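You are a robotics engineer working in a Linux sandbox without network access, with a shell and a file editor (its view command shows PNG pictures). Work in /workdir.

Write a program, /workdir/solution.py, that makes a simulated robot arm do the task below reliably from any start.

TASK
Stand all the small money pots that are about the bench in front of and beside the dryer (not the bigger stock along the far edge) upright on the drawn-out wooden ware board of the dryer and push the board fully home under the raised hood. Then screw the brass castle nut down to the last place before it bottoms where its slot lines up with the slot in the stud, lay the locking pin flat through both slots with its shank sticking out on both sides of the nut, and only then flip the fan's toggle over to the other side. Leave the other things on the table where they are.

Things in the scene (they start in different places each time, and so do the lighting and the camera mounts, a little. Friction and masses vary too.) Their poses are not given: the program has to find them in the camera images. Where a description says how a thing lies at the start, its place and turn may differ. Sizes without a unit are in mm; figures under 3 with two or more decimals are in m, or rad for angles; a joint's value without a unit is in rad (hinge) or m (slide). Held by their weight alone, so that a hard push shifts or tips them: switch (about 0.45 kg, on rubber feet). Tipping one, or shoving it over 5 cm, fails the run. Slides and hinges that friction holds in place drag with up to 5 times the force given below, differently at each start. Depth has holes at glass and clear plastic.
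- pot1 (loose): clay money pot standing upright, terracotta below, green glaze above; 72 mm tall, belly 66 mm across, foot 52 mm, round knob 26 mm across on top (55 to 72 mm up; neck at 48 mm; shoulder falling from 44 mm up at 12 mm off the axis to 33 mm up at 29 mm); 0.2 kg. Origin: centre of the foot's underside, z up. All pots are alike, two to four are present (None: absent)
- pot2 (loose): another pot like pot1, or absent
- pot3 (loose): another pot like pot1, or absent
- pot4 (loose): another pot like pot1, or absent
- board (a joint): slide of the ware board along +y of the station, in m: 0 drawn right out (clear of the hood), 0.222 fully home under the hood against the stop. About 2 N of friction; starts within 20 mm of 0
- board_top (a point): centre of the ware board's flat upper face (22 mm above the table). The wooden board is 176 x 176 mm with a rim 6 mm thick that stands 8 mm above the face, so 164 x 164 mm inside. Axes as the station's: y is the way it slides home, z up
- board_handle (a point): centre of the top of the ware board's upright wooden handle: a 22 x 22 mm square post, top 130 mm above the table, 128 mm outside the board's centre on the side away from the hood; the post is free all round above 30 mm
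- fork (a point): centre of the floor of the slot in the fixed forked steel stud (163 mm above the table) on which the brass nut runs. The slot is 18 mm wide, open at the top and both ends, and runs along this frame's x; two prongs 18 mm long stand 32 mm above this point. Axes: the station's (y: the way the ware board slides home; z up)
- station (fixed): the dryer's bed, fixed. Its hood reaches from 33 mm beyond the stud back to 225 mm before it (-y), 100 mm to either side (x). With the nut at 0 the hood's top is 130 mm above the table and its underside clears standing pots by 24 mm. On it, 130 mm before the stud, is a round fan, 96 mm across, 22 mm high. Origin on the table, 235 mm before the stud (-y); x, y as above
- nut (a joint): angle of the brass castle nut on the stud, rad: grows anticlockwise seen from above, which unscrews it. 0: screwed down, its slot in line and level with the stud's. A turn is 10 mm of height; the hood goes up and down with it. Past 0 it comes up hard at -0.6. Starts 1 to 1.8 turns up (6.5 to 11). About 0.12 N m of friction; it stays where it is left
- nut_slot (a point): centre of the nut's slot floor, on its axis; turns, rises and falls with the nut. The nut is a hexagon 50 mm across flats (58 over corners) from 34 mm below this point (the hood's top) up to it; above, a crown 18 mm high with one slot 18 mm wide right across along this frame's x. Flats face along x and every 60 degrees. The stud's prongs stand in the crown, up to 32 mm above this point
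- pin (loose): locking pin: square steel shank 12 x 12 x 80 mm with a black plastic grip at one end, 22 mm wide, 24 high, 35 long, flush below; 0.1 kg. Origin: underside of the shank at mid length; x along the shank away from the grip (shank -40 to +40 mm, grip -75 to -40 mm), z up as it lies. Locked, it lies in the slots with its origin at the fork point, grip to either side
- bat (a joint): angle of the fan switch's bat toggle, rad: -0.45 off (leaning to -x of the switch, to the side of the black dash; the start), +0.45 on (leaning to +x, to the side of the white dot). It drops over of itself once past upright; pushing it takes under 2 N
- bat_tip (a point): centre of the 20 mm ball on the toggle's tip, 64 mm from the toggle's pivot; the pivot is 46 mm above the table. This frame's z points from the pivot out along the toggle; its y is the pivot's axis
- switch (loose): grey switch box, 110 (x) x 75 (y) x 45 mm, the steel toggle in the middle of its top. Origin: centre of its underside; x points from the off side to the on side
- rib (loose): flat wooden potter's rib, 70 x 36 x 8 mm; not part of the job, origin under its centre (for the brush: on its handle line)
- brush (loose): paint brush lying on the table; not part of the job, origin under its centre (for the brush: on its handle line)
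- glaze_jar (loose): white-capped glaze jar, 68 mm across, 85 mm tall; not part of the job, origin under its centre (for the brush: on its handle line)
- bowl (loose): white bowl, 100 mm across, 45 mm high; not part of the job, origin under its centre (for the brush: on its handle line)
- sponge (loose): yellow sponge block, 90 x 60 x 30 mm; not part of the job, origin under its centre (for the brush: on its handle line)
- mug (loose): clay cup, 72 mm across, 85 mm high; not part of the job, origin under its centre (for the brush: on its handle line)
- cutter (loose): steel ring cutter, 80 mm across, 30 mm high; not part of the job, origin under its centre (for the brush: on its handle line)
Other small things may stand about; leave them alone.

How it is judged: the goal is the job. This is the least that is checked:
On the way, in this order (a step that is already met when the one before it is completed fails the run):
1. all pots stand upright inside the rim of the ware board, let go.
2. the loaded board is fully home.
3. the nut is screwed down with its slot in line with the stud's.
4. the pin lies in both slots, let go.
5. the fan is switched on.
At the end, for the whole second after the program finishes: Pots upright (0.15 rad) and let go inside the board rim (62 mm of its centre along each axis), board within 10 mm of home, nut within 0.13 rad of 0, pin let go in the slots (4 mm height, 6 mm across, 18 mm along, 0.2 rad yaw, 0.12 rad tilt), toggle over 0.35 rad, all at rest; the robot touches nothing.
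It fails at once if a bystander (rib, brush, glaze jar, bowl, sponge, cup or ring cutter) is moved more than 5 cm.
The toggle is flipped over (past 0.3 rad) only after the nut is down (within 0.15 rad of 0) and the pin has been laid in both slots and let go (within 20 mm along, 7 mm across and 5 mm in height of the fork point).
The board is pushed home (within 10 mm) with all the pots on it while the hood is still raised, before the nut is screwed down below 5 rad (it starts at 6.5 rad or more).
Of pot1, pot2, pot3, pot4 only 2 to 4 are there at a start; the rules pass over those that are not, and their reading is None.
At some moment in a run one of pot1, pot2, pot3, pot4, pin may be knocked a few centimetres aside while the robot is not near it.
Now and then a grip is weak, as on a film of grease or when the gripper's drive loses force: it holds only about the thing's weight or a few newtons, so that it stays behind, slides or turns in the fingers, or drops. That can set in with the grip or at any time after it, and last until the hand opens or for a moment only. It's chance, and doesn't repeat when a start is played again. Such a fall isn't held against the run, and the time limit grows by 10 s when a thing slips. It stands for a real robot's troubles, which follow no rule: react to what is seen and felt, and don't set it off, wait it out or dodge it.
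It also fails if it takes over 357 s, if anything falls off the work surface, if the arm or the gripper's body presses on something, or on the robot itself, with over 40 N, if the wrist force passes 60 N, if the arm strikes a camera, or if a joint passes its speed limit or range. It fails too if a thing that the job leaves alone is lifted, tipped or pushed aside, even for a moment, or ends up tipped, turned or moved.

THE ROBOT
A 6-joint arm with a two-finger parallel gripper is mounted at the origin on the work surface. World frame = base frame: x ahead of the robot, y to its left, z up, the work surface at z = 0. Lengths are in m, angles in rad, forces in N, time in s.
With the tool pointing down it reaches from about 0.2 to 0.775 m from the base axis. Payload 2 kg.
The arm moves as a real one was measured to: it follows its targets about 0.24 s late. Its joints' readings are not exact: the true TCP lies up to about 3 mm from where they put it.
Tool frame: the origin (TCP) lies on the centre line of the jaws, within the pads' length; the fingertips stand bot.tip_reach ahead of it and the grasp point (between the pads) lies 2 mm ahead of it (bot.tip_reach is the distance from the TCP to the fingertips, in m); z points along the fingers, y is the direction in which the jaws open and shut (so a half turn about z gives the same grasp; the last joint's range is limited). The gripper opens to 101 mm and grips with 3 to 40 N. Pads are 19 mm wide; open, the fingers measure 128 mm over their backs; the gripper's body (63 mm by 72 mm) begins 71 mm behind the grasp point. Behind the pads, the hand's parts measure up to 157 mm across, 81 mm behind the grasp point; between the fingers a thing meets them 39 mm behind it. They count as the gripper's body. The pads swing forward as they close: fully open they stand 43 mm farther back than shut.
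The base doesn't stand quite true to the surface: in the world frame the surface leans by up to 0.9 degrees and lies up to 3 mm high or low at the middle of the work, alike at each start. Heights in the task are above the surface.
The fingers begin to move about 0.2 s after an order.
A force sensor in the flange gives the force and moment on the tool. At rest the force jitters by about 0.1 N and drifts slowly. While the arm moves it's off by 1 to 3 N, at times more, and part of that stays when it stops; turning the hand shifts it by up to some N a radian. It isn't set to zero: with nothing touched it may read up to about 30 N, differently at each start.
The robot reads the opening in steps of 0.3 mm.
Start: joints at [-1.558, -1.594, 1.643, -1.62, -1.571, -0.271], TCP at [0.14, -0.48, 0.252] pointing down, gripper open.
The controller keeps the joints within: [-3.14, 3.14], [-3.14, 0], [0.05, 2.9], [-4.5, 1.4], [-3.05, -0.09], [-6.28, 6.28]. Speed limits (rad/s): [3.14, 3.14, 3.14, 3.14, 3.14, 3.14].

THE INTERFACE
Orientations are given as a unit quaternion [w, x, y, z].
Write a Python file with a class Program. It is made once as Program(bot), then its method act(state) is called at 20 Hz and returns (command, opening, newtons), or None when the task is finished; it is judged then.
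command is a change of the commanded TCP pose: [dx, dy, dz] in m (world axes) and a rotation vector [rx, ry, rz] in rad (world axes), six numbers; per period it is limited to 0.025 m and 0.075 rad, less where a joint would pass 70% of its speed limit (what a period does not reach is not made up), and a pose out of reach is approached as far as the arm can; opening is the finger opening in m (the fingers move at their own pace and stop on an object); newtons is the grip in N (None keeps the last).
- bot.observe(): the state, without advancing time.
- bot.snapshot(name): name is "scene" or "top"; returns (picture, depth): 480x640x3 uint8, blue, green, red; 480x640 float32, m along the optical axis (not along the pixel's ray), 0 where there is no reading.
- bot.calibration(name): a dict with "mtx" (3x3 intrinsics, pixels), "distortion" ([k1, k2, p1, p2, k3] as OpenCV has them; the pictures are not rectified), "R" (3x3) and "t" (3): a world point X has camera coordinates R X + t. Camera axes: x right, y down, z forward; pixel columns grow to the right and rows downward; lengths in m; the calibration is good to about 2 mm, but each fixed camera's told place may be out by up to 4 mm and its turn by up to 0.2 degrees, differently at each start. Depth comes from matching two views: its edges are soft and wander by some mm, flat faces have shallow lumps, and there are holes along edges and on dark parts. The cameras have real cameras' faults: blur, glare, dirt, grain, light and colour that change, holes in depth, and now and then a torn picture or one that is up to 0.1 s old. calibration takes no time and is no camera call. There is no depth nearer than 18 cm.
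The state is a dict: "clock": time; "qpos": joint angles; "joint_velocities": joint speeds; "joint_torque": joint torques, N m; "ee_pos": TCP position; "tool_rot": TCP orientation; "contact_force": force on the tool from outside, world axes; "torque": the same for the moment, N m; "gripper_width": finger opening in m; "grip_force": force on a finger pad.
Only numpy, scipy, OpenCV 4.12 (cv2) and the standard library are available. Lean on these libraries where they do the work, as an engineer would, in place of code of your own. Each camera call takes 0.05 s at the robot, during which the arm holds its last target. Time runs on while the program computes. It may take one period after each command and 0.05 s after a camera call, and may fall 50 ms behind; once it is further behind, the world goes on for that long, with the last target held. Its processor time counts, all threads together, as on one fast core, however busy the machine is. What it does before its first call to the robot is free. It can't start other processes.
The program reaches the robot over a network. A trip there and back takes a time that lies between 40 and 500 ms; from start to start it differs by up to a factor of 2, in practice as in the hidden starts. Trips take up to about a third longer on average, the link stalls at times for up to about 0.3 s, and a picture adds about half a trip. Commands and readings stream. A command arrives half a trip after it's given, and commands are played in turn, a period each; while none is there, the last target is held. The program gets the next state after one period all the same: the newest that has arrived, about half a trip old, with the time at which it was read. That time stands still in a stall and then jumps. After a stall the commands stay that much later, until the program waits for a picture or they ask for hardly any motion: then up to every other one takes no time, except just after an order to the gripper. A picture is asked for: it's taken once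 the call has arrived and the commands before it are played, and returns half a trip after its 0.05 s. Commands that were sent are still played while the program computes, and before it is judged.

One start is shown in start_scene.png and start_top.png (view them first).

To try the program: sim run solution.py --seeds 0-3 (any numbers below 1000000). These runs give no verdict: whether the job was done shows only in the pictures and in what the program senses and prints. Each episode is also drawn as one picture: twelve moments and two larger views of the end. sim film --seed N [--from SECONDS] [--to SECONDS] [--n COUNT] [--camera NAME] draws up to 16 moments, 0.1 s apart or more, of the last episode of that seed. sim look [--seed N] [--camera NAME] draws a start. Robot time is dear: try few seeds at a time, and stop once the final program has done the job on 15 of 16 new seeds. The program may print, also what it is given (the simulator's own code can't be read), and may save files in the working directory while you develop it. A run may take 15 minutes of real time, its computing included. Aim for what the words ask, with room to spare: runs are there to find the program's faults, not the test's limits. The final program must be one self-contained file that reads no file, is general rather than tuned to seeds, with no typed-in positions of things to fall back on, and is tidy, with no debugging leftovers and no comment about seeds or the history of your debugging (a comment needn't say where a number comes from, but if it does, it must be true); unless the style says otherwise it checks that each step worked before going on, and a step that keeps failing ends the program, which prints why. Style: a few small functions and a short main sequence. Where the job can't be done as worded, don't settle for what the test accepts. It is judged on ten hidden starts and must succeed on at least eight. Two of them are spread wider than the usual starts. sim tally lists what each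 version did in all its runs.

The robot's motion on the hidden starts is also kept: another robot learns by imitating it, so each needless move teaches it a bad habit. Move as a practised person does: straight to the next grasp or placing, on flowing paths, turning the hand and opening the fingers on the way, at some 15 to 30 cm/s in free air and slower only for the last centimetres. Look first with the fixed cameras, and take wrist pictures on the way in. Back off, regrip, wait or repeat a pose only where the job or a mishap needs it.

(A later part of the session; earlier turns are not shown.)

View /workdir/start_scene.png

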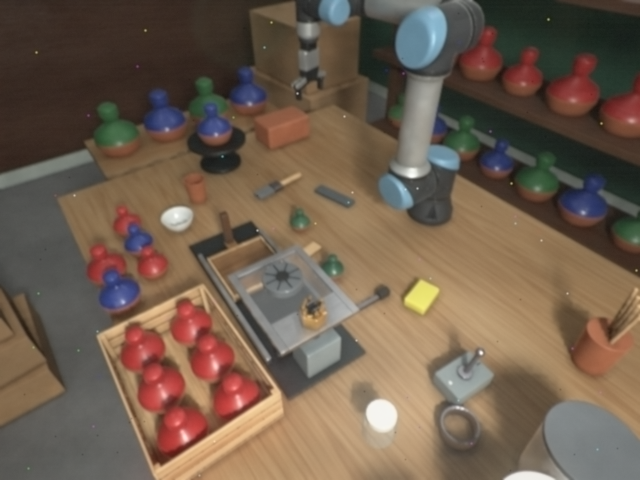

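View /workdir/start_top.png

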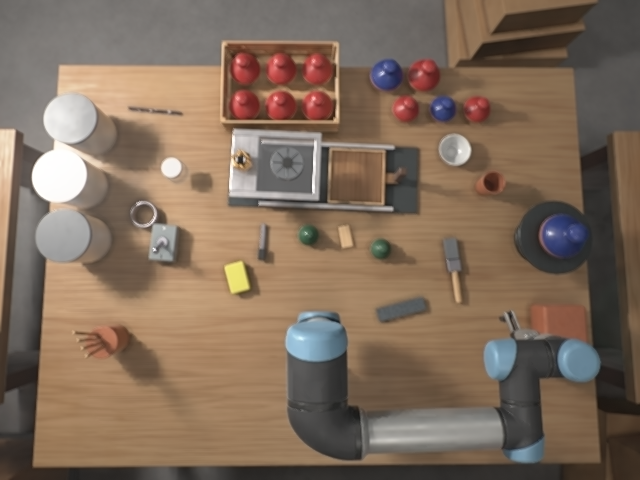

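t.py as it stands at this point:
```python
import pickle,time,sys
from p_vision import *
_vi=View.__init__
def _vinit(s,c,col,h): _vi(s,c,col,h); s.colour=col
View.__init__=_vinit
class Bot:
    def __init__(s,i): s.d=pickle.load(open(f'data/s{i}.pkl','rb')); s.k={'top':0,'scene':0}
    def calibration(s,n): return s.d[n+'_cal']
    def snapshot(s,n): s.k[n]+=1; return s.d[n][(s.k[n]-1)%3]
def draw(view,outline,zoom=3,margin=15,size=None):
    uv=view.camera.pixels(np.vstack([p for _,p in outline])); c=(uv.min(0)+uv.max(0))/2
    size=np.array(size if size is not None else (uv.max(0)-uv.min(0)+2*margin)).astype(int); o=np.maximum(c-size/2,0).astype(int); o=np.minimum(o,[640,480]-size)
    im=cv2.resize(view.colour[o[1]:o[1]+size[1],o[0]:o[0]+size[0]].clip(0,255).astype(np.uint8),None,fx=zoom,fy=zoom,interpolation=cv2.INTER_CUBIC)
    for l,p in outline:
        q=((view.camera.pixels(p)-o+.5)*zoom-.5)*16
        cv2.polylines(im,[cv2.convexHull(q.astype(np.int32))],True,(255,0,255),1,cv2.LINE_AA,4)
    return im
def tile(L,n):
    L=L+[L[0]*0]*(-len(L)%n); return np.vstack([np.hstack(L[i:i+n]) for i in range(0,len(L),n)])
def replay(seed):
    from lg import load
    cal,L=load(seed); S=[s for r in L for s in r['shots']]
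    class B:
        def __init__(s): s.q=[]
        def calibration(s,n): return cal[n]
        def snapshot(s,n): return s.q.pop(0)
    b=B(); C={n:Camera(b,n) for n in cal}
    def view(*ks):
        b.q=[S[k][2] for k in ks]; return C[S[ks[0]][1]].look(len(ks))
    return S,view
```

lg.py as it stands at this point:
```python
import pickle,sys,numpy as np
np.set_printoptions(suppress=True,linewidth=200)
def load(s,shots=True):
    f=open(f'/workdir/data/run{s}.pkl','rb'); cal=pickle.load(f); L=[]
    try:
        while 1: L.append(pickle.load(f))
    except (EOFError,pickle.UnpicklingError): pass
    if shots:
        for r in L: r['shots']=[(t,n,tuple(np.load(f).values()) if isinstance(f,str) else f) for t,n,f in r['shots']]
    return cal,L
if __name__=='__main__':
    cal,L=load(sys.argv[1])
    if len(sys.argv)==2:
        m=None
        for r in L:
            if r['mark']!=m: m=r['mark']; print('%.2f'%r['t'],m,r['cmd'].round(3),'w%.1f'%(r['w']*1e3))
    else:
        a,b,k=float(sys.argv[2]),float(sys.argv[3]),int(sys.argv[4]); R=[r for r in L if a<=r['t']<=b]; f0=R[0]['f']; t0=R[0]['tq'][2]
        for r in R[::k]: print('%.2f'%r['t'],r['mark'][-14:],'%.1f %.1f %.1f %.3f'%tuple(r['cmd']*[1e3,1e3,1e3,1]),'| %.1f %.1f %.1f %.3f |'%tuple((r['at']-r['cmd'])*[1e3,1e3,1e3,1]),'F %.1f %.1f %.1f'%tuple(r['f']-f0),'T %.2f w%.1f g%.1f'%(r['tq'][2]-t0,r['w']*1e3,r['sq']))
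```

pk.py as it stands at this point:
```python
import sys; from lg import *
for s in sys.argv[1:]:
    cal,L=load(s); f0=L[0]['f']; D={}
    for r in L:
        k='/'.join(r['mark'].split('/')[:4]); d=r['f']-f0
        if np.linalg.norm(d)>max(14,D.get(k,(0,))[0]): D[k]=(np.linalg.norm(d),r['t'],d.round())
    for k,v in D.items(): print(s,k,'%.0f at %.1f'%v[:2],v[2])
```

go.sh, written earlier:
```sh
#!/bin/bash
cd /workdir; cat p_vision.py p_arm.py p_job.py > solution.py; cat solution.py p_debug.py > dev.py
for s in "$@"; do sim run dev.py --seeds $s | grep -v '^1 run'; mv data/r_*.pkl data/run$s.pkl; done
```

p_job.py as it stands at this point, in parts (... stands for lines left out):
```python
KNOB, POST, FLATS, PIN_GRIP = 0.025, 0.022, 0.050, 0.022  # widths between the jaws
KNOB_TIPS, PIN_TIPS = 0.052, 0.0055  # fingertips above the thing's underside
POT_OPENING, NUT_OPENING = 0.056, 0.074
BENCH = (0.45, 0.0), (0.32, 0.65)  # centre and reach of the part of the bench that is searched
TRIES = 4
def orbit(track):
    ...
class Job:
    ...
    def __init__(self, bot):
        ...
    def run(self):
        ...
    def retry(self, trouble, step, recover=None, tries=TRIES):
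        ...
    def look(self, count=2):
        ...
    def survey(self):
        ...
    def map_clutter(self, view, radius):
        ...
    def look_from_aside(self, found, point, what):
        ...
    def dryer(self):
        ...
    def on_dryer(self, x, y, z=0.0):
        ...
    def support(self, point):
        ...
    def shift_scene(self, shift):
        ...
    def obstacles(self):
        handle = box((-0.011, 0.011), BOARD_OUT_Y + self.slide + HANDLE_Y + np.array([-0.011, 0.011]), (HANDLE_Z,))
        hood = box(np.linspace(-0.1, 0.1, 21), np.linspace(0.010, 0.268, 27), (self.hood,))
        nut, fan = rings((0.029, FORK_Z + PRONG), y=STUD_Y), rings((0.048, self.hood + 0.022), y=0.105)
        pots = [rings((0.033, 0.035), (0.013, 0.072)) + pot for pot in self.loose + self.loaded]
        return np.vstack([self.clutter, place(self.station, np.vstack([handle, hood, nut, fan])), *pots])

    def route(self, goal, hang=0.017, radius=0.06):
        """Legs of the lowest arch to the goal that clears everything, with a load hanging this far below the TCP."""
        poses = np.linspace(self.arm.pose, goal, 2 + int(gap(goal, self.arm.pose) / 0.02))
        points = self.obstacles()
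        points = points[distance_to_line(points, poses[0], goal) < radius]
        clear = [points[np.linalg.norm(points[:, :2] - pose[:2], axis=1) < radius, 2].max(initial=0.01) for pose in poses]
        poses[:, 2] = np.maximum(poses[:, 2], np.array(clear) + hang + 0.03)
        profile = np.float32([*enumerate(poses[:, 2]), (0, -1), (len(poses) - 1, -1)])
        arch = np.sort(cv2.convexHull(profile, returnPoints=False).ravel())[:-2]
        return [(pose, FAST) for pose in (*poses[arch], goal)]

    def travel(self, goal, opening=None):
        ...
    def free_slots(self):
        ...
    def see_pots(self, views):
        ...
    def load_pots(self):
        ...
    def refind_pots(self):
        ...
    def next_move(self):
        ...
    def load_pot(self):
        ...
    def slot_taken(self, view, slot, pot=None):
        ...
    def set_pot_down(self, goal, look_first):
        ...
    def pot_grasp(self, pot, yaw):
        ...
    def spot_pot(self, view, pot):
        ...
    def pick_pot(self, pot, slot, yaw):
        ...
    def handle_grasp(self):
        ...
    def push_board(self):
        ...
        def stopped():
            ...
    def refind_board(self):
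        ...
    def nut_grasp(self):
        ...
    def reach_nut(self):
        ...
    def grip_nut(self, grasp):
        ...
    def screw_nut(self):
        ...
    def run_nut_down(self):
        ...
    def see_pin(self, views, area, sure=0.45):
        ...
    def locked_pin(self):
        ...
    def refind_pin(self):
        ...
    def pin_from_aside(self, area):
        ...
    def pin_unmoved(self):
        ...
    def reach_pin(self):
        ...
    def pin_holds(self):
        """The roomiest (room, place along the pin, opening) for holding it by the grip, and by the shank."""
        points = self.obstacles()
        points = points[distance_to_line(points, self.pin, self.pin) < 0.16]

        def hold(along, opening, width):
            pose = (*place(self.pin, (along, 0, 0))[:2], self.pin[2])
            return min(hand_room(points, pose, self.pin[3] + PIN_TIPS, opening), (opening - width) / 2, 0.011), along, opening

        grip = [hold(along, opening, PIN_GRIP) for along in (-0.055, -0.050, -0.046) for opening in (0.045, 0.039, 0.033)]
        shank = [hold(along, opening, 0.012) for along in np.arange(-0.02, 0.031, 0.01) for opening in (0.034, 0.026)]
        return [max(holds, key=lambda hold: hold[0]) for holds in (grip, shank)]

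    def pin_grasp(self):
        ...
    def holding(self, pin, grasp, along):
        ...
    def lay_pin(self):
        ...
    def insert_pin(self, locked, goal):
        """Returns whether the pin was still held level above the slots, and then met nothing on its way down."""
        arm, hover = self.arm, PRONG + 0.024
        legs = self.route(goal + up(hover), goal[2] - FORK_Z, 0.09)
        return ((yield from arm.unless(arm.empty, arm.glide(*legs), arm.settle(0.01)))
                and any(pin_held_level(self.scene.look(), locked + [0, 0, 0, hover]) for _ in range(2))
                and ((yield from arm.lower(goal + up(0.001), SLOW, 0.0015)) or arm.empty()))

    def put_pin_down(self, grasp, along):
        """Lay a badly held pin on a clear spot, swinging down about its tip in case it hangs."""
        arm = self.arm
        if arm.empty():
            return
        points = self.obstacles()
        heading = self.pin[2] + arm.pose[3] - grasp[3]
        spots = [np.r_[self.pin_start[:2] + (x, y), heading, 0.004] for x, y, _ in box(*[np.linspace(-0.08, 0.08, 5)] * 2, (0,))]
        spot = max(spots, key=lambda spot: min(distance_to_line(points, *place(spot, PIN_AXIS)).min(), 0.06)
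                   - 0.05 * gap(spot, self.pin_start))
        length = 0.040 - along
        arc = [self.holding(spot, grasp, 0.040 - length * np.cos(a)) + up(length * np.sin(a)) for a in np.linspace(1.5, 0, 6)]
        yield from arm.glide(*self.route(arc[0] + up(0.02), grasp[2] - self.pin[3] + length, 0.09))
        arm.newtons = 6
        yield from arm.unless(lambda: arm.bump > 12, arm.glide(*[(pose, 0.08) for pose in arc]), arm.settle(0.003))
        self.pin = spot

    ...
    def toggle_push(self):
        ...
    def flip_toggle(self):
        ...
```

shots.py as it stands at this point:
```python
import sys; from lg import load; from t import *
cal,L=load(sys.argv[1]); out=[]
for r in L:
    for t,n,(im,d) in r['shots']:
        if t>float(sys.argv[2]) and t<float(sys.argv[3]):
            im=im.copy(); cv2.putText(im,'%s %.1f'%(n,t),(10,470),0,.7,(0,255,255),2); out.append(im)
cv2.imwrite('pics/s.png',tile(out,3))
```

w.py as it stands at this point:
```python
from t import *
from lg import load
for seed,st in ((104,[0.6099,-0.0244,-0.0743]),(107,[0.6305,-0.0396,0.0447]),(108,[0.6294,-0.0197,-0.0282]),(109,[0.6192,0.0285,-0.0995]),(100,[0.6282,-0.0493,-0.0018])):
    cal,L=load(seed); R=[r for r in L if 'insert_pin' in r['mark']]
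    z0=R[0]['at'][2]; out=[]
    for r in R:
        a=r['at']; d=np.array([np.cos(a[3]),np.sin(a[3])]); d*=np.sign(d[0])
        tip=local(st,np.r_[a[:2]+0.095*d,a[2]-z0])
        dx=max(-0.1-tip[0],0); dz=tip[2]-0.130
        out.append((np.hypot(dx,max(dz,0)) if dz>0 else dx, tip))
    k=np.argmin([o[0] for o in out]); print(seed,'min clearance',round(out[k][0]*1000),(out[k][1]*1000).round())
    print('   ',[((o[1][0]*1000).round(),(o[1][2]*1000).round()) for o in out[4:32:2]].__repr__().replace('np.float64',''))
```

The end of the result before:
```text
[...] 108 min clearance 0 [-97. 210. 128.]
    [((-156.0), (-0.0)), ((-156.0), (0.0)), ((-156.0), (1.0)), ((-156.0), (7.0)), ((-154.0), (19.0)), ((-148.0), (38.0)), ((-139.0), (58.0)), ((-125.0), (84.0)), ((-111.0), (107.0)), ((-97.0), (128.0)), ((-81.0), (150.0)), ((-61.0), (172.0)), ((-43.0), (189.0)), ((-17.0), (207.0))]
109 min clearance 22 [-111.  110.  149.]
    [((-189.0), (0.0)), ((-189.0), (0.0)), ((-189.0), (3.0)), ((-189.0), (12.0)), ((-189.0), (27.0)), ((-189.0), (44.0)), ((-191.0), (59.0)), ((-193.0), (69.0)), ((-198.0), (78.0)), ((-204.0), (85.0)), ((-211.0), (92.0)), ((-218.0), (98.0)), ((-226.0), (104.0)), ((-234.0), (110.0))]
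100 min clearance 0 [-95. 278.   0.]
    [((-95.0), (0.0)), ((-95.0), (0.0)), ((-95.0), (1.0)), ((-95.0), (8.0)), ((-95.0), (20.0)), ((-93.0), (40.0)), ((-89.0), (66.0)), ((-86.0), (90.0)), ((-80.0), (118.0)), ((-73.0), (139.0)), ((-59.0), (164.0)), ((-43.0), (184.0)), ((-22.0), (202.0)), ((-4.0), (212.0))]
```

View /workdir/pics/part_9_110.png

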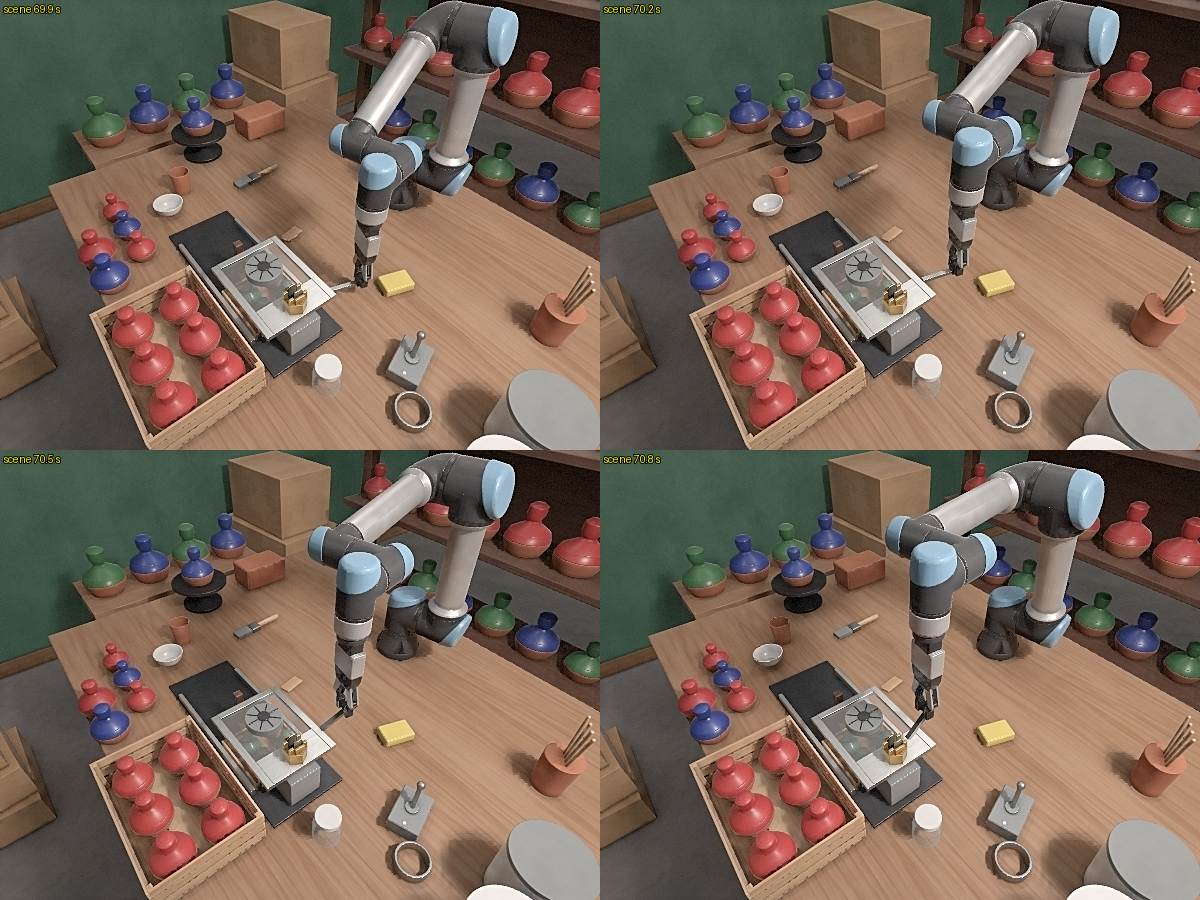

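```bash
cd /workdir && cat > clr.py <<'E'
from t import *
from lg import load
import re
def boxd(P,lo,hi): return np.linalg.norm(np.maximum(np.maximum(np.array(lo)-P,P-np.array(hi)),0),axis=1).min()
POTP=rings((0.026,0),(0.033,0.012),(0.033,0.026),(0.02,0.04))
def run(seed,st,slide,nut,pots):
    cal,L=load(seed); hood=0.13+nut*LEAD
    pots=[place(st,(x/1000,y/1000+BOARD_OUT_Y+slide,0)) for x,y in pots]
    hy=BOARD_OUT_Y+slide+HANDLE_Y
    B={'hood':((-.1,.01,hood-.012),(.1,.268,hood)),'handle':((-.011,hy-.011,0),(.011,hy+.011,.13)),'fan':((-.04,.065,0.1),(.04,.145,hood+.022)),'nut':((-.028,.207,.1),(.028,.263,.2))}
    segs=[];prev=None
    for r in L:
        k='carry' if 'set_pot_down' in r['mark'] else 'empty' if ('travel' in r['mark'] and ('load_pot' in r['mark'])) else 'nut' if 'reach_nut/travel' in r['mark'] else None
        if k!=prev: segs.append([k,[]])
        segs[-1][1].append(r); prev=k
    loaded=[]
    for k,R in segs:
        if k is None: continue
        res={}
        if k=='carry':
            z0=R[0]['at'][2]; pots=[p for p in pots if gap(p,R[0]['at'])>0.02]
        for r in R:
            a=r['at']; w=r['w']
            tips=0.014-(0.055-np.sqrt(0.055**2-(w/2+0.003)**2))+0.003
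            F=np.vstack([box((-.01,.01),(-w/2-.014,-w/2,w/2,w/2+.014),(-tips,-tips+0.025)),box((-.016,.016),(-w/2-.03,w/2+.03),(0.03,0.07))])
            P=place((a[0],a[1],a[3]),F)+[0,0,a[2]]
            if k=='carry': P=np.vstack([P,POTP+[a[0],a[1],a[2]-z0]])
            Q=local(st,P)
            for n,(lo,hi) in B.items():
                if k=='nut' and n=='handle': continue
                res[n]=min(res.get(n,1),boxd(Q,lo,hi))
            if k!='nut':
              for nm,grp in (('loose',pots),('loaded',loaded)):
                for p in grp:
                    if k=='empty' and gap(p,R[0]['at'])<0.01: continue
                    rr=np.hypot(*(P[:,:2]-p[:2]).T); z=P[:,2]-p[2]
                    d=np.minimum(np.hypot(np.maximum(rr-.013,0),np.maximum(z-.072,0)),np.hypot(np.maximum(rr-.033,0),np.maximum(z-.035,0))).min()
                    res[nm]=min(res.get(nm,1),d)
        if k=='carry': loaded.append(np.r_[R[-1]['at'][:2],0.022])
        print(seed,k,{n:round(v*1000) for n,v in res.items() if v<0.035})
run(104,[0.6099,-0.0244,-0.0743],.0065,6.96,[(-218,247),(-162,-225),(-106,-323),(-172,108)])
run(107,[0.6305,-0.0396,0.0447],.0084,7.49,[(-277,-124),(-189,-336)])
run(108,[0.6294,-0.0197,-0.0282],.0122,6.91,[(-221,219),(-138,-337),(-185,-36)])
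run(109,[0.6192,0.0285,-0.0995],.0118,6.54,[(-213,157),(-209,-212),(-180,-100)])
run(100,[0.6282,-0.0493,-0.0018],.0021,9.74,[(-217,-77),(-130,-278),(-192,157),(-180,48)])
E
python3 clr.py
```

View /workdir/pics/part_7_110.png

View /workdir/pics/part_8_111.png

```text
104 empty {}
104 carry {'handle': 30}
104 empty {}
104 carry {'hood': 22, 'loaded': 14}
104 empty {'handle': 34}
104 carry {'handle': 30, 'loaded': 14}
104 empty {'loaded': 25}
104 carry {'hood': 25, 'loaded': 14}
104 empty {'loaded': 25}
104 nut {'hood': 21}
107 empty {}
107 carry {}
107 empty {'handle': 18}
107 carry {'loaded': 14}
107 empty {}
107 nut {'hood': 21}
108 empty {}
108 carry {'handle': 15}
108 empty {}
108 carry {'loaded': 14}
108 empty {'loaded': 25}
108 carry {'hood': 24, 'loaded': 14}
108 empty {}
108 nut {'hood': 22}
109 empty {}
109 carry {'handle': 18}
109 empty {}
109 carry {'loaded': 14}
109 empty {'hood': 33, 'loaded': 25}
109 carry {'hood': 21, 'loaded': 14}
109 empty {}
109 nut {'hood': 23}
100 empty {}
100 carry {}
100 empty {}
100 carry {'handle': 21, 'loaded': 0}
100 empty {}
100 carry {'loaded': 14}
100 empty {}
100 carry {'loaded': 14}
100 empty {'hood': 31, 'loaded': 25}
100 carry {'hood': 19, 'loaded': 14}
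100 empty {'loaded': 25}
100 nut {'hood': 13}
```

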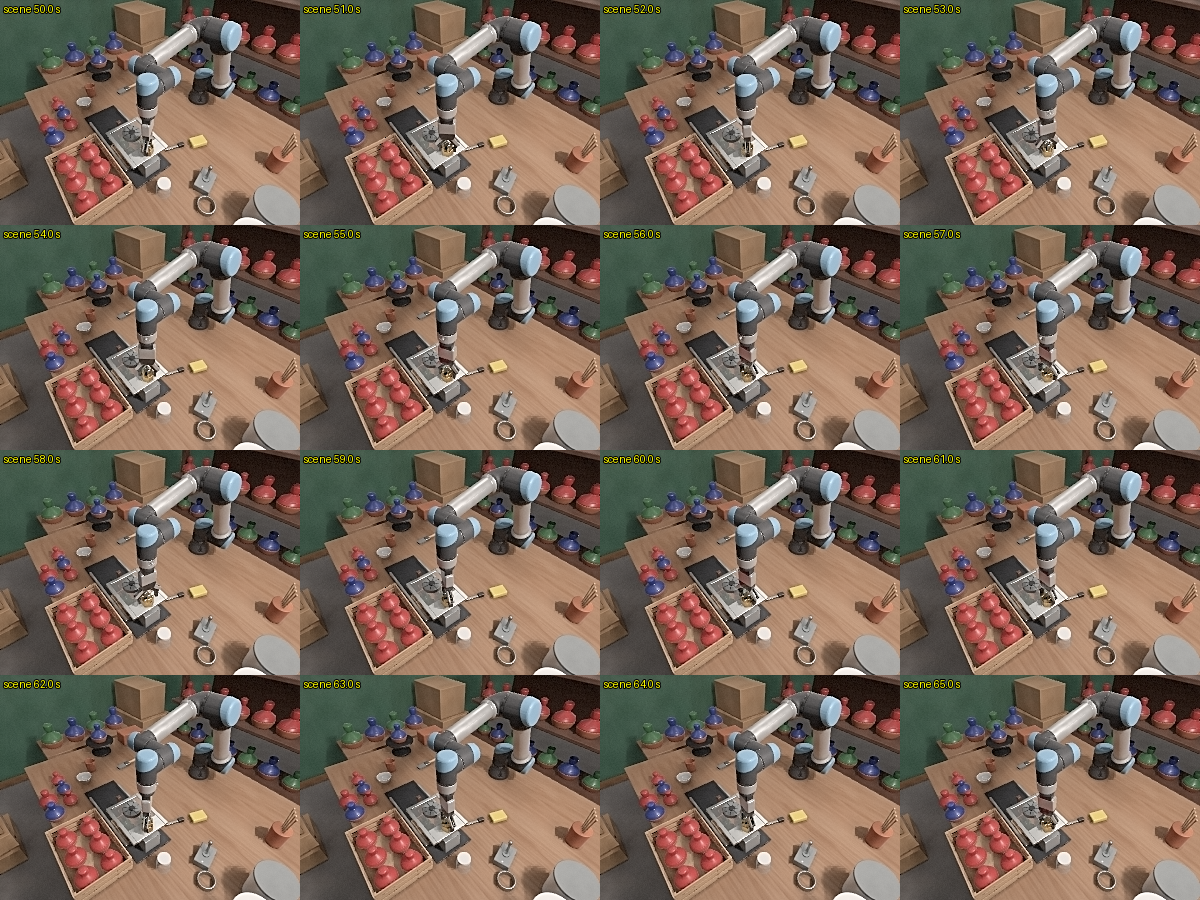

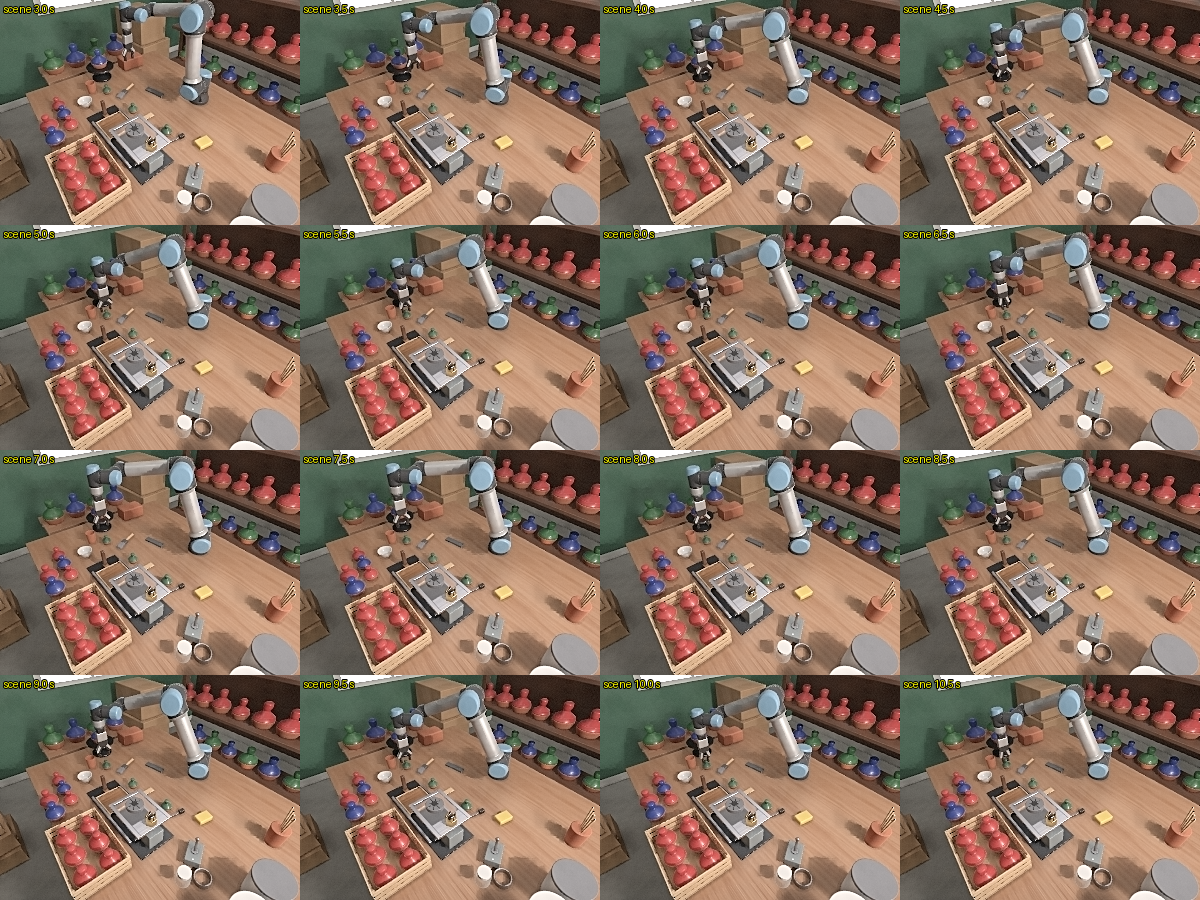

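```bash
cd /workdir && sim film --seed 110 --from 51.5 --to 59 --n 16 && python3 - <<'E'
s=open('p_job.py').read()
old=s[s.index("    def route("):s.index("        points = self.obstacles()\n        points = points[distance_to_line(points, poses[0]")]
new='''    def route(self, goal, hang=0.017, radius=0.06, sway=0.0):
        """Legs of the lowest arch to the goal that clears everything, with a load hanging this far below the TCP.

        The first rise leans by the offset sway.
        """
        poses = np.linspace(self.arm.pose + sway, goal, 2 + int(gap(goal, self.arm.pose) / 0.02))
'''
s=s.replace(old,new)
old="        legs = self.route(goal + up(hover), goal[2] - FORK_Z, 0.09)\n"
new='''        tip = local(self.station, place(self.pin, PIN_AXIS)[1])
        from_hood = np.clip(tip[0] + 0.145, 0, 0.04) * (self.pin[3] == 0)  # the tip must not catch under the hood's edge
        sway = np.r_[place((0, 0, self.station[2]), (-from_hood, 0, 0)), 0]
        legs = self.route(goal + up(hover), goal[2] - FORK_Z, 0.15, sway)
'''
assert old in s
s=s.replace(old,new)
s=s.replace("grasp[2] - self.pin[3] + length, 0.09))","grasp[2] - self.pin[3] + length, 0.12))")
open('p_job.py','w').write(s)
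E
./go.sh 110; python3 pk.py 110
```

View /workdir/pics/part_10_110.png

```text
picture: /workdir/pics/part_10_110.png
seed 110: ran (78.8 s, 1.23 s of it while the program computed)
  peaks (forces smoothed over 0.04 s; joint_speed as a share of its limit): {'wrist_N': 21.69, 'joint_speed': 0.44}
  printed:
    pots [0.74, 0.68, 0.64, 0.58] [[-212.0, -72.0, 0.0], [-187.0, 133.0, 0.0], [-125.0, -335.0, 0.0], [-287.0, -156.0, 0.0]]
    see pin [(0.77, [0.456, 0.216, 5.934], 0.0)]
    survey [ 0.636   0.0019 -0.0019] 0.0076 9.47 10.77 4
    spot 0.62 [-0.4  0.8]
    spot 0.55 [1.3 0.1]
    spot 0.72 [0.8 0.6]
    spot 0.73 [ 0.2 -0.5]
    pots [0.66, 0.54, 0.53, 0.52] [[36.0, -39.0, 22.0], [-43.0, -41.0, 22.0], [37.0, 37.0, 22.0], [-44.0, 38.0, 22.0]]
    centre 0.0232 20.6 [ 2.7 -0.   0. ]
    home -0.0019 True 8.6 0.021910000000000002
    centre 0.0554 1.4 [0.3 0.  0. ]
    stop -1.322 0.0 0.054775000000000004 0.054775000000000004
    axis [ 0.5 -2.1] 0.0020319385239821303
    56.1 s: the nut does not screw down yet
    centre 0.0551 0.2 [-0.  0. -0.]
    stop 1.276 2.53 0.054462 0.054462
    centre 0.0501 0.5 [ 0.  0. -0.]
    nut width 0.049454000000000005
    hold 0.011 -0.055 0.045
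    spot pin 0.61 0.63 [[1.0, 0.6, 0.0], [0.8, -0.1, 0.0]]
    hold 0.011 -0.055 0.045
    level 75 [-0.01169225 -0.0068047 ]
    grip 119 [ 0.0026  0.0023 -0.0025]
    Done.
seed 110 drawn, picture: /workdir/pics/film_57_110.png
110 load_pots/load_pot/pick_pot/take 17 at 11.6 [-5. -0. 16.]
110 retry/push_board/close/until 19 at 33.6 [19. -3. -3.]
110 retry/push_board/centre_jaws/glide 19 at 33.7 [19. -3. -2.]
110 retry/push_board/centre_jaws/pause 19 at 33.9 [19. -3. -2.]
110 retry/push_board/unless 14 at 36.9 [  0. -13.   6.]
110 retry/push_board/open/until 23 at 37.0 [  1. -23.   4.]
110 retry/screw_nut/run_nut_down 20 at 59.9 [-10.  -1.  17.]
110 retry/lay_pin/insert_pin/lower 15 at 72.4 [-10.   1.  11.]
110 retry/lay_pin/open/until 17 at 72.6 [-11.   0.  12.]
```

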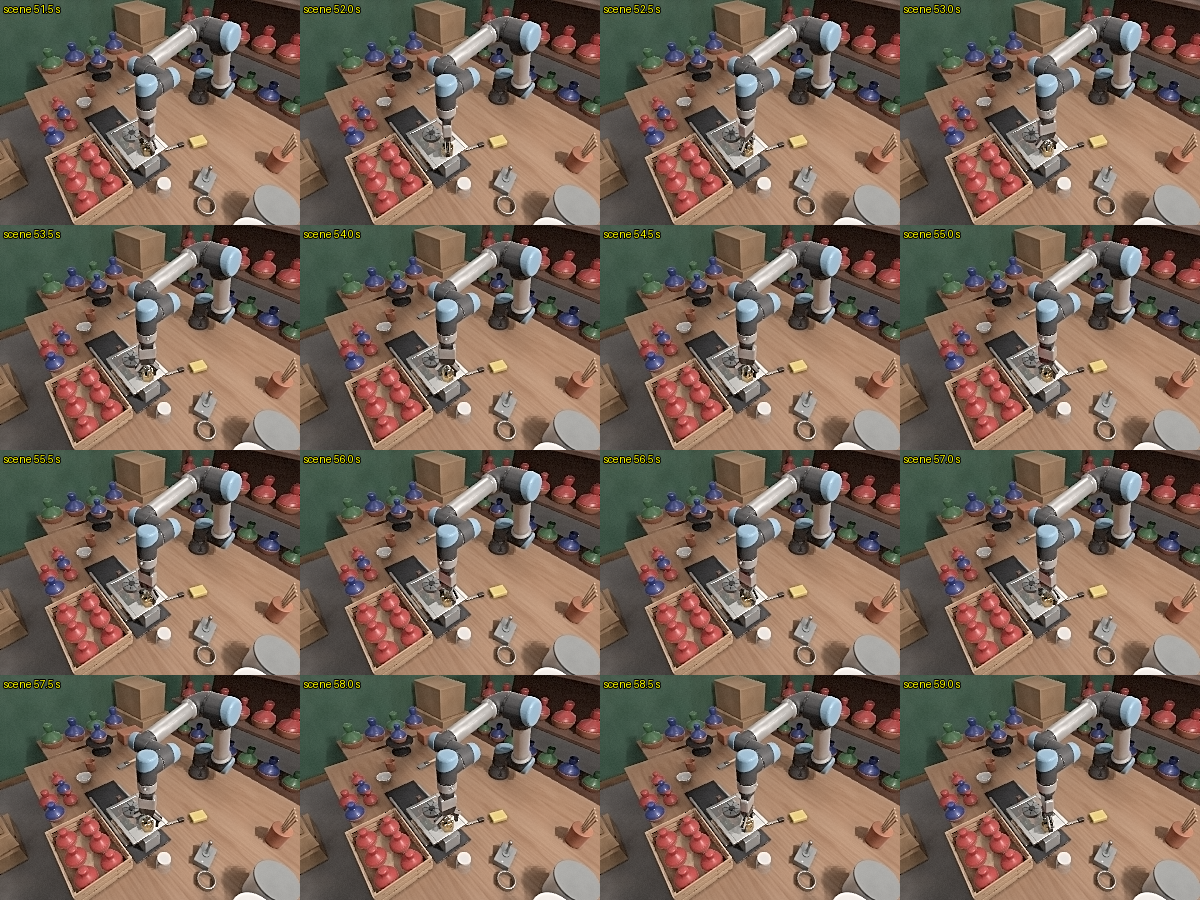

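```bash
cd /workdir && python3 lg.py 110 67.5 73 3; cat > w.py <<'E'
from t import *
S,view=replay(110)
print([(i,round(s[0],1),s[1]) for i,s in enumerate(S)])
vs=[view(0,1),view(2,3)]; st,sl,h=find_dryer(vs)
A=(h-HOOD_Z)/LEAD+np.linspace(-.5,.5,49)*np.pi; L=[]
for v in vs:
    p=Patch(v,nut_outline(v,st,0,h)[1:],lambda v:[0.7*v.dark,v.grey.clip(-2,1.2)],zoom=4,margin=3)
    c=np.array([p.unexplained(nut_outline(v,st,a,h)) for a in A]); print((c-c.min()).round()[::2])
    L+=[draw(v,nut_outline(v,st,0,h)[8:9][:0]+[(1,rings((0.001,h+.03),y=0)+place(st,(0,STUD_Y,0)))],9,size=(44,44))]+[draw(v,nut_outline(v,st,a,h)[1:],9,size=(44,44)) for a in (9.47,10.74)]
print(A[::2].round(2))
k=len(S)-3; v=view(k); pin=np.r_[place(st,(0.006,STUD_Y,0))[:2],st[2]]
L+=[draw(v,posed(pin,PIN,FORK_Z+.056),4,size=(99,99))]
cv2.imwrite('pics/s.png',tile(L,3))
E
python3 w.py
```

View /workdir/pics/s.png

```text
67.53 n/lower/unless 409.9 231.2 23.8 -3.441 | 0.7 0.2 39.8 0.000 | F 0.0 0.0 0.0 T 0.00 w45.1 g0.0
67.67 n/lower/unless 409.9 231.2 20.9 -3.441 | 0.4 0.1 21.6 -0.000 | F 1.2 1.1 -1.6 T -0.01 w45.1 g0.0
67.82 n/lower/unless 409.9 231.2 20.7 -3.441 | 0.1 0.0 9.5 -0.000 | F 1.0 -0.2 -1.4 T 0.01 w45.1 g0.0
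67.97 ke/close/until 409.9 231.2 20.7 -3.441 | 0.0 0.0 3.3 -0.000 | F 1.6 1.0 -0.6 T 0.00 w45.1 g0.0
68.12 ke/close/until 409.9 231.2 20.7 -3.441 | -0.0 -0.0 0.9 -0.000 | F 1.5 0.5 -1.0 T -0.00 w45.1 g0.0
68.28 ke/close/until 409.9 231.2 20.7 -3.441 | -0.0 0.0 0.2 -0.000 | F 1.5 0.7 -0.9 T -0.01 w37.9 g0.0
68.42 ke/close/until 409.9 231.2 20.7 -3.441 | 0.2 0.1 0.3 0.000 | F 0.2 0.8 3.6 T -0.01 w21.6 g13.7
68.58 ert_pin/unless 409.8 231.2 22.2 -3.441 | 0.3 0.1 -1.2 0.000 | F 0.4 0.6 3.8 T -0.01 w21.6 g13.7
68.72 ert_pin/unless 409.2 231.2 39.2 -3.441 | 0.9 0.1 -18.3 0.000 | F 1.1 1.1 2.4 T -0.01 w21.6 g13.6
68.88 ert_pin/unless 407.8 231.2 76.6 -3.441 | 1.8 -0.1 -53.8 -0.000 | F 1.5 1.3 -2.6 T -0.00 w21.6 g14.0
69.03 ert_pin/unless 406.2 231.2 118.6 -3.441 | 2.9 -0.0 -82.3 -0.000 | F 1.3 1.5 -3.1 T -0.01 w21.6 g14.0
69.07 ert_pin/unless 407.2 231.3 159.5 -3.437 | 1.9 -0.1 -116.5 -0.004 | F 1.9 3.2 -2.5 T 0.04 w21.3 g15.8
69.32 ert_pin/unless 422.6 231.6 194.1 -3.411 | -14.3 -0.1 -97.8 -0.030 | F 1.5 1.1 -2.6 T 0.01 w21.3 g15.2
69.47 ert_pin/unless 452.3 232.2 222.0 -3.364 | -44.8 -0.8 -95.3 -0.076 | F -0.1 0.8 -3.1 T 0.01 w21.3 g15.2
69.62 ert_pin/unless 487.3 232.9 240.8 -3.308 | -74.2 -1.2 -79.9 -0.121 | F -0.3 1.0 -1.1 T -0.01 w21.3 g15.2
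69.78 ert_pin/unless 527.5 233.7 245.6 -3.244 | -97.1 -1.5 -52.3 -0.156 | F 0.1 -0.3 -3.0 T -0.00 w21.3 g15.2
69.92 ert_pin/unless 566.4 234.4 244.4 -3.182 | -110.6 -1.7 -25.5 -0.177 | F 1.4 -0.3 -2.7 T 0.00 w21.3 g15.2
70.08 ert_pin/unless 587.6 234.8 241.0 -3.148 | -95.8 -1.4 -4.0 -0.153 | F 0.2 0.6 -0.7 T -0.01 w21.3 g15.2
70.22 ert_pin/unless 590.7 234.9 239.7 -3.143 | -60.8 -0.8 3.8 -0.097 | F 1.4 -1.7 -2.2 T -0.01 w21.3 g15.2
70.38 ert_pin/unless 590.7 234.9 239.7 -3.143 | -27.9 -0.3 3.7 -0.045 | F 4.0 0.5 -2.6 T -0.02 w21.3 g15.2
70.53 n/lower/unless 590.7 234.9 239.6 -3.143 | -9.7 -0.1 1.4 -0.016 | F 2.9 0.2 -2.6 T -0.03 w21.3 g15.2
70.86 n/lower/unless 590.7 234.9 237.5 -3.143 | -0.7 -0.0 2.1 -0.001 | F 1.4 -0.4 -2.3 T -0.03 w21.3 g15.2
71.01 n/lower/unless 590.7 234.9 230.6 -3.143 | -0.3 -0.0 8.8 -0.000 | F 1.7 -0.7 -2.4 T -0.03 w21.3 g15.2
71.17 n/lower/unless 590.7 234.9 221.7 -3.143 | -0.1 0.0 15.8 -0.000 | F 1.7 -0.8 -2.2 T -0.03 w21.3 g15.2
71.33 n/lower/unless 590.7 234.9 212.7 -3.143 | -0.0 0.0 19.6 -0.000 | F 1.9 -0.4 -2.9 T -0.03 w21.3 g15.2
71.47 n/lower/unless 590.7 234.9 203.7 -3.143 | -0.0 0.0 21.4 -0.000 | F 2.2 -0.7 -2.8 T -0.04 w21.3 g15.2
71.62 n/lower/unless 590.7 234.9 194.7 -3.143 | -0.0 0.0 21.3 -0.000 | F 2.2 -0.5 -2.5 T -0.03 w21.3 g15.2
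71.78 n/lower/unless 590.7 234.9 187.5 -3.143 | -0.0 0.0 19.6 -0.000 | F 1.8 -0.9 -1.7 T -0.03 w21.3 g15.2
71.92 n/lower/unless 590.7 234.9 184.8 -3.143 | 0.2 0.0 14.2 -0.000 | F 2.2 -0.6 2.0 T -0.04 w21.3 g15.6
72.08 n/lower/unless 590.7 234.9 184.7 -3.143 | 0.2 0.0 6.6 0.000 | F 0.5 -0.8 1.5 T -0.02 w21.3 g15.6
72.22 n/lower/unless 590.7 234.9 184.7 -3.143 | 0.1 0.0 2.5 0.000 | F 1.3 -0.3 1.7 T -0.03 w21.3 g15.7
72.37 n/lower/unless 590.7 234.9 184.7 -3.143 | 0.3 0.1 1.7 0.000 | F -0.7 -1.0 9.6 T -0.04 w21.3 g16.7
72.53 pin/open/until 590.7 234.9 184.7 -3.143 | 0.3 0.1 1.4 0.000 | F -1.7 -1.0 10.8 T -0.04 w21.3 g16.9
72.67 pin/open/until 590.7 234.9 184.7 -3.143 | 0.3 0.1 1.3 0.000 | F -2.0 -1.0 11.5 T -0.04 w21.3 g16.9
72.82 lay_pin/travel 590.7 234.9 185.0 -3.143 | 0.1 0.1 0.3 0.000 | F 1.8 -0.1 -1.5 T -0.04 w27.5 g0.0
72.97 lay_pin/travel 590.7 234.9 194.9 -3.143 | -0.0 0.0 -10.2 -0.000 | F 1.9 -0.5 -1.3 T -0.03 w40.1 g0.0
[(0, 0.0, 'top'), (1, 0.0, 'top'), (2, 0.0, 'scene'), (3, 0.0, 'scene'), (4, 3.3, 'scene'), (5, 9.8, 'scene'), (6, 13.6, 'scene'), (7, 17.2, 'scene'), (8, 20.3, 'scene'), (9, 24.0, 'scene'), (10, 27.9, 'scene'), (11, 31.3, 'top'), (12, 31.3, 'scene'), (13, 66.5, 'scene'), (14, 70.5, 'scene'), (15, 74.5, 'scene'), (16, 77.2, 'scene')]
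[49. 46. 30. 17.  7. 16. 43. 63. 70. 65. 52. 36. 17. 11. 27. 34. 41. 41. 33. 18.  5.  4. 23. 40. 49.]
[137.  52.   0.  49. 176. 331. 342. 300. 231. 123.  29.  18. 101. 232. 264. 282. 266. 211. 170. 188. 259. 353. 306. 227. 137.]
[ 9.2   9.33  9.47  9.6   9.73  9.86  9.99 10.12 10.25 10.38 10.51 10.64 10.77 10.91 11.04 11.17 11.3  11.43 11.56 11.69 11.82 11.95 12.08 12.21 12.34]
```

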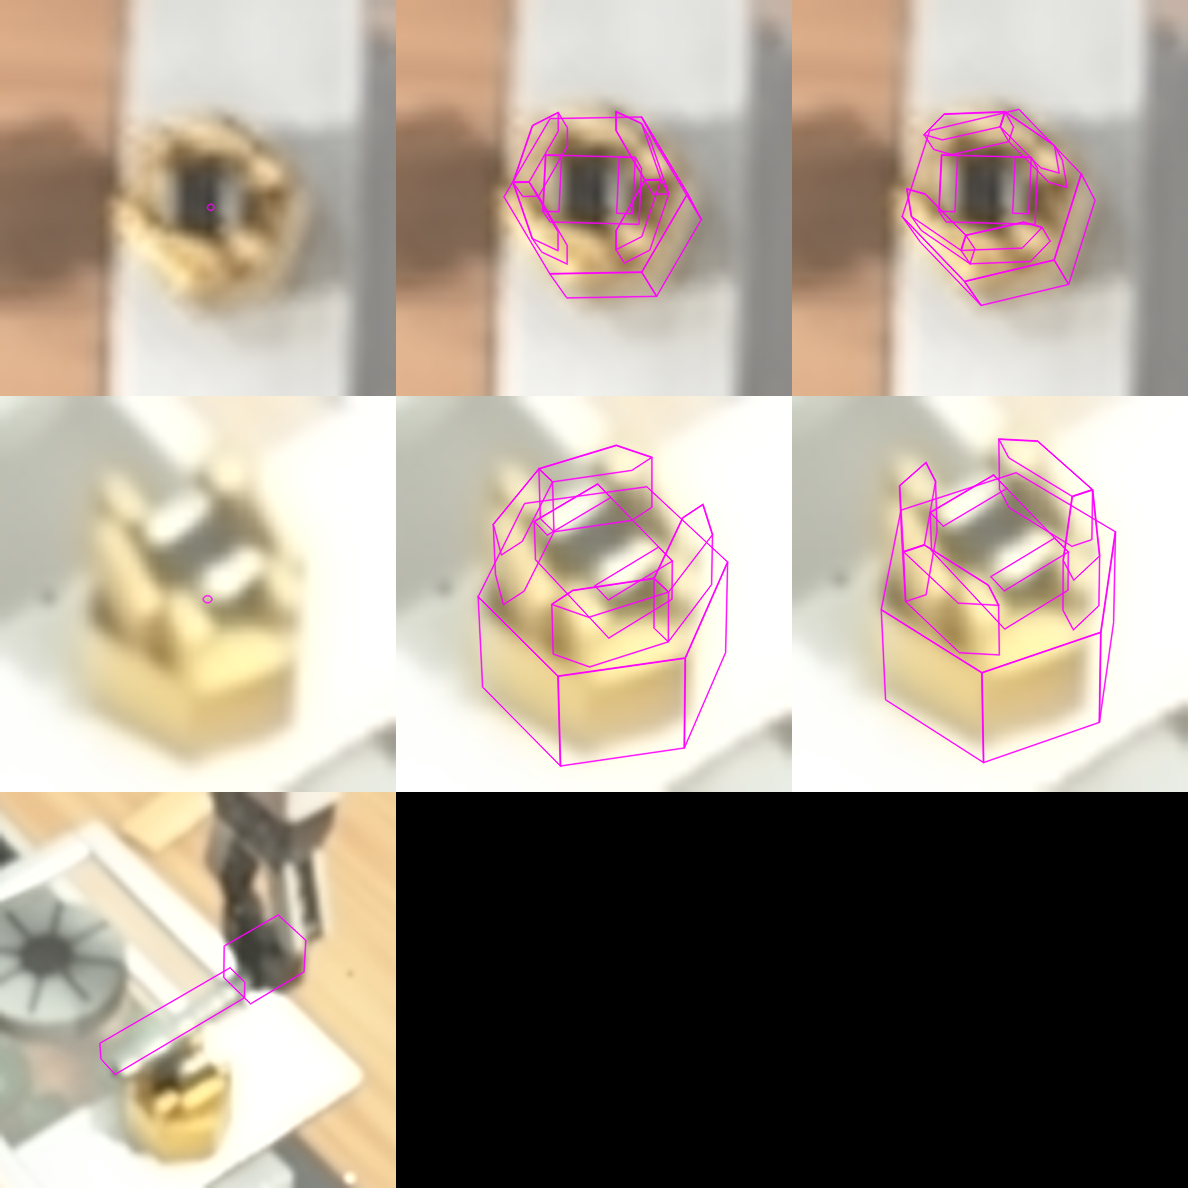

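```bash
cd /workdir && cat > w.py <<'E'
from t import *
def one(name,vs,truth=None):
    st,sl,h=find_dryer(vs); b=(h-HOOD_Z)/LEAD
    A=b+np.linspace(-.5,.5,49)*np.pi; c=0
    for v in vs:
        p=Patch(v,nut_outline(v,st,0,h)[1:],lambda v:[0.7*v.dark,v.grey.clip(-2,1.2)],zoom=4,margin=3)
        c+=np.array([p.unexplained(nut_outline(v,st,a,h)) for a in A])
    c=ndimage.gaussian_filter1d(c,1.0); c=(c-c.min())/np.ptp(c)
    mins=[(round(A[i]-b,2),round(c[i],2)) for i in range(49) if c[i]==c[max(i-3,0):i+4].min()]
    print(name,round(b,2),[round(A[np.argmin(c+w*(A-b)**2)],2) for w in (0,.1,.2,.3)],str(mins).replace('np.float64',''))
for i in range(12):
    b=Bot(i); one(i,[Camera(b,n).look(2) for n in ('top','scene')])
for s in (20,21,22,23,100,104,107,108,109,110):
    try: S,view=replay(s); one(s,[view(0,1),view(2,3)])
    except Exception as e: print(s,e)
E
python3 w.py
```

```text
0 9.32 [np.float64(8.99), np.float64(8.99), np.float64(8.99), np.float64(8.99)] [((-1.57), (0.32)), ((-0.33), (0.0)), ((1.37), (0.3))]
1 9.65 [np.float64(10.17), np.float64(10.1), np.float64(10.1), np.float64(10.1)] [((-1.57), (0.42)), ((-0.52), (0.31)), ((0.52), (0.0)), ((1.57), (0.44))]
2 6.86 [np.float64(6.59), np.float64(6.59), np.float64(6.59), np.float64(6.59)] [((-1.44), (0.49)), ((-0.26), (0.0)), ((1.57), (0.55))]
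3 8.25 [np.float64(8.19), np.float64(8.19), np.float64(8.19), np.float64(8.19)] [((-1.11), (0.45)), ((-0.07), (0.0)), ((1.05), (0.1))]
4 8.04 [np.float64(8.17), np.float64(8.17), np.float64(8.17), np.float64(8.17)] [((-1.57), (0.35)), ((-0.92), (0.64)), ((0.13), (0.0)), ((1.31), (0.02))]
5 11.12 [np.float64(10.66), np.float64(10.66), np.float64(10.66), np.float64(10.73)] [((-1.57), (0.26)), ((-0.46), (0.0)), ((0.65), (0.35)), ((1.57), (0.29))]
6 8.77 [np.float64(8.38), np.float64(8.38), np.float64(8.44), np.float64(8.44)] [((-1.44), (0.35)), ((-0.39), (0.0)), ((0.65), (0.16)), ((1.57), (0.61))]
7 10.25 [np.float64(10.38), np.float64(10.38), np.float64(10.38), np.float64(10.38)] [((-1.57), (0.89)), ((-0.92), (0.15)), ((0.13), (0.0)), ((1.18), (0.48))]
8 7.09 [np.float64(7.68), np.float64(7.68), np.float64(7.68), np.float64(7.61)] [((-0.79), (0.29)), ((0.59), (0.0)), ((1.57), (0.67))]
9 9.15 [np.float64(9.22), np.float64(9.22), np.float64(9.22), np.float64(9.22)] [((-1.11), (0.61)), ((0.07), (0.0)), ((1.11), (0.65))]
10 7.34 [np.float64(6.88), np.float64(6.88), np.float64(6.88), np.float64(6.95)] [((-1.24), (0.3)), ((-0.46), (0.0)), ((0.98), (0.71)), ((1.57), (0.58))]
11 10.7 [np.float64(10.83), np.float64(10.83), np.float64(10.83), np.float64(10.83)] [((-1.05), (0.11)), ((0.13), (0.0)), ((1.24), (0.53)), ((1.57), (0.6))]
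20 8.08 [np.float64(7.82), np.float64(7.82), np.float64(7.82), np.float64(7.82)] [((-1.37), (0.4)), ((-0.26), (0.0)), ((0.98), (0.19))]
21 9.62 [np.float64(9.43), np.float64(9.43), np.float64(9.43), np.float64(9.43)] [((-1.31), (0.43)), ((-0.2), (0.0)), ((0.85), (0.76)), ((1.57), (0.7))]
22 8.22 [np.float64(9.07), np.float64(9.07), np.float64(9.07), np.float64(9.07)] [((-1.31), (0.84)), ((-0.26), (0.69)), ((0.85), (0.0))]
23 8.59 [np.float64(8.46), np.float64(8.46), np.float64(8.46), np.float64(8.46)] [((-1.18), (0.49)), ((-0.13), (0.0)), ((0.92), (0.1))]
100 10.59 [np.float64(9.74), np.float64(9.74), np.float64(9.81), np.float64(9.81)] [((-0.85), (0.0)), ((0.13), (0.94)), ((1.11), (0.57))]
104 7.42 [np.float64(6.96), np.float64(6.96), np.float64(6.96), np.float64(7.03)] [((-1.31), (0.31)), ((-0.46), (0.0)), ((0.79), (0.58)), ((1.57), (0.62))]
107 7.49 [np.float64(7.49), np.float64(7.49), np.float64(7.49), np.float64(7.49)] [((-1.11), (0.06)), ((0.0), (0.0)), ((1.05), (0.51)), ((1.57), (0.69))]
108 7.43 [np.float64(6.91), np.float64(6.98), np.float64(6.98), np.float64(6.98)] [((-1.37), (0.17)), ((-0.52), (0.0)), ((0.65), (0.51)), ((1.57), (0.49))]
109 5.95 [np.float64(6.54), np.float64(6.54), np.float64(6.54), np.float64(6.48)] [((-1.57), (0.83)), ((-0.52), (0.43)), ((0.59), (0.0)), ((1.57), (0.84))]
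110 10.77 [np.float64(9.47), np.float64(10.64), np.float64(10.64), np.float64(10.64)] [((-1.31), (0.0)), ((-0.13), (0.05)), ((0.85), (0.48)), ((1.57), (0.47))]
```

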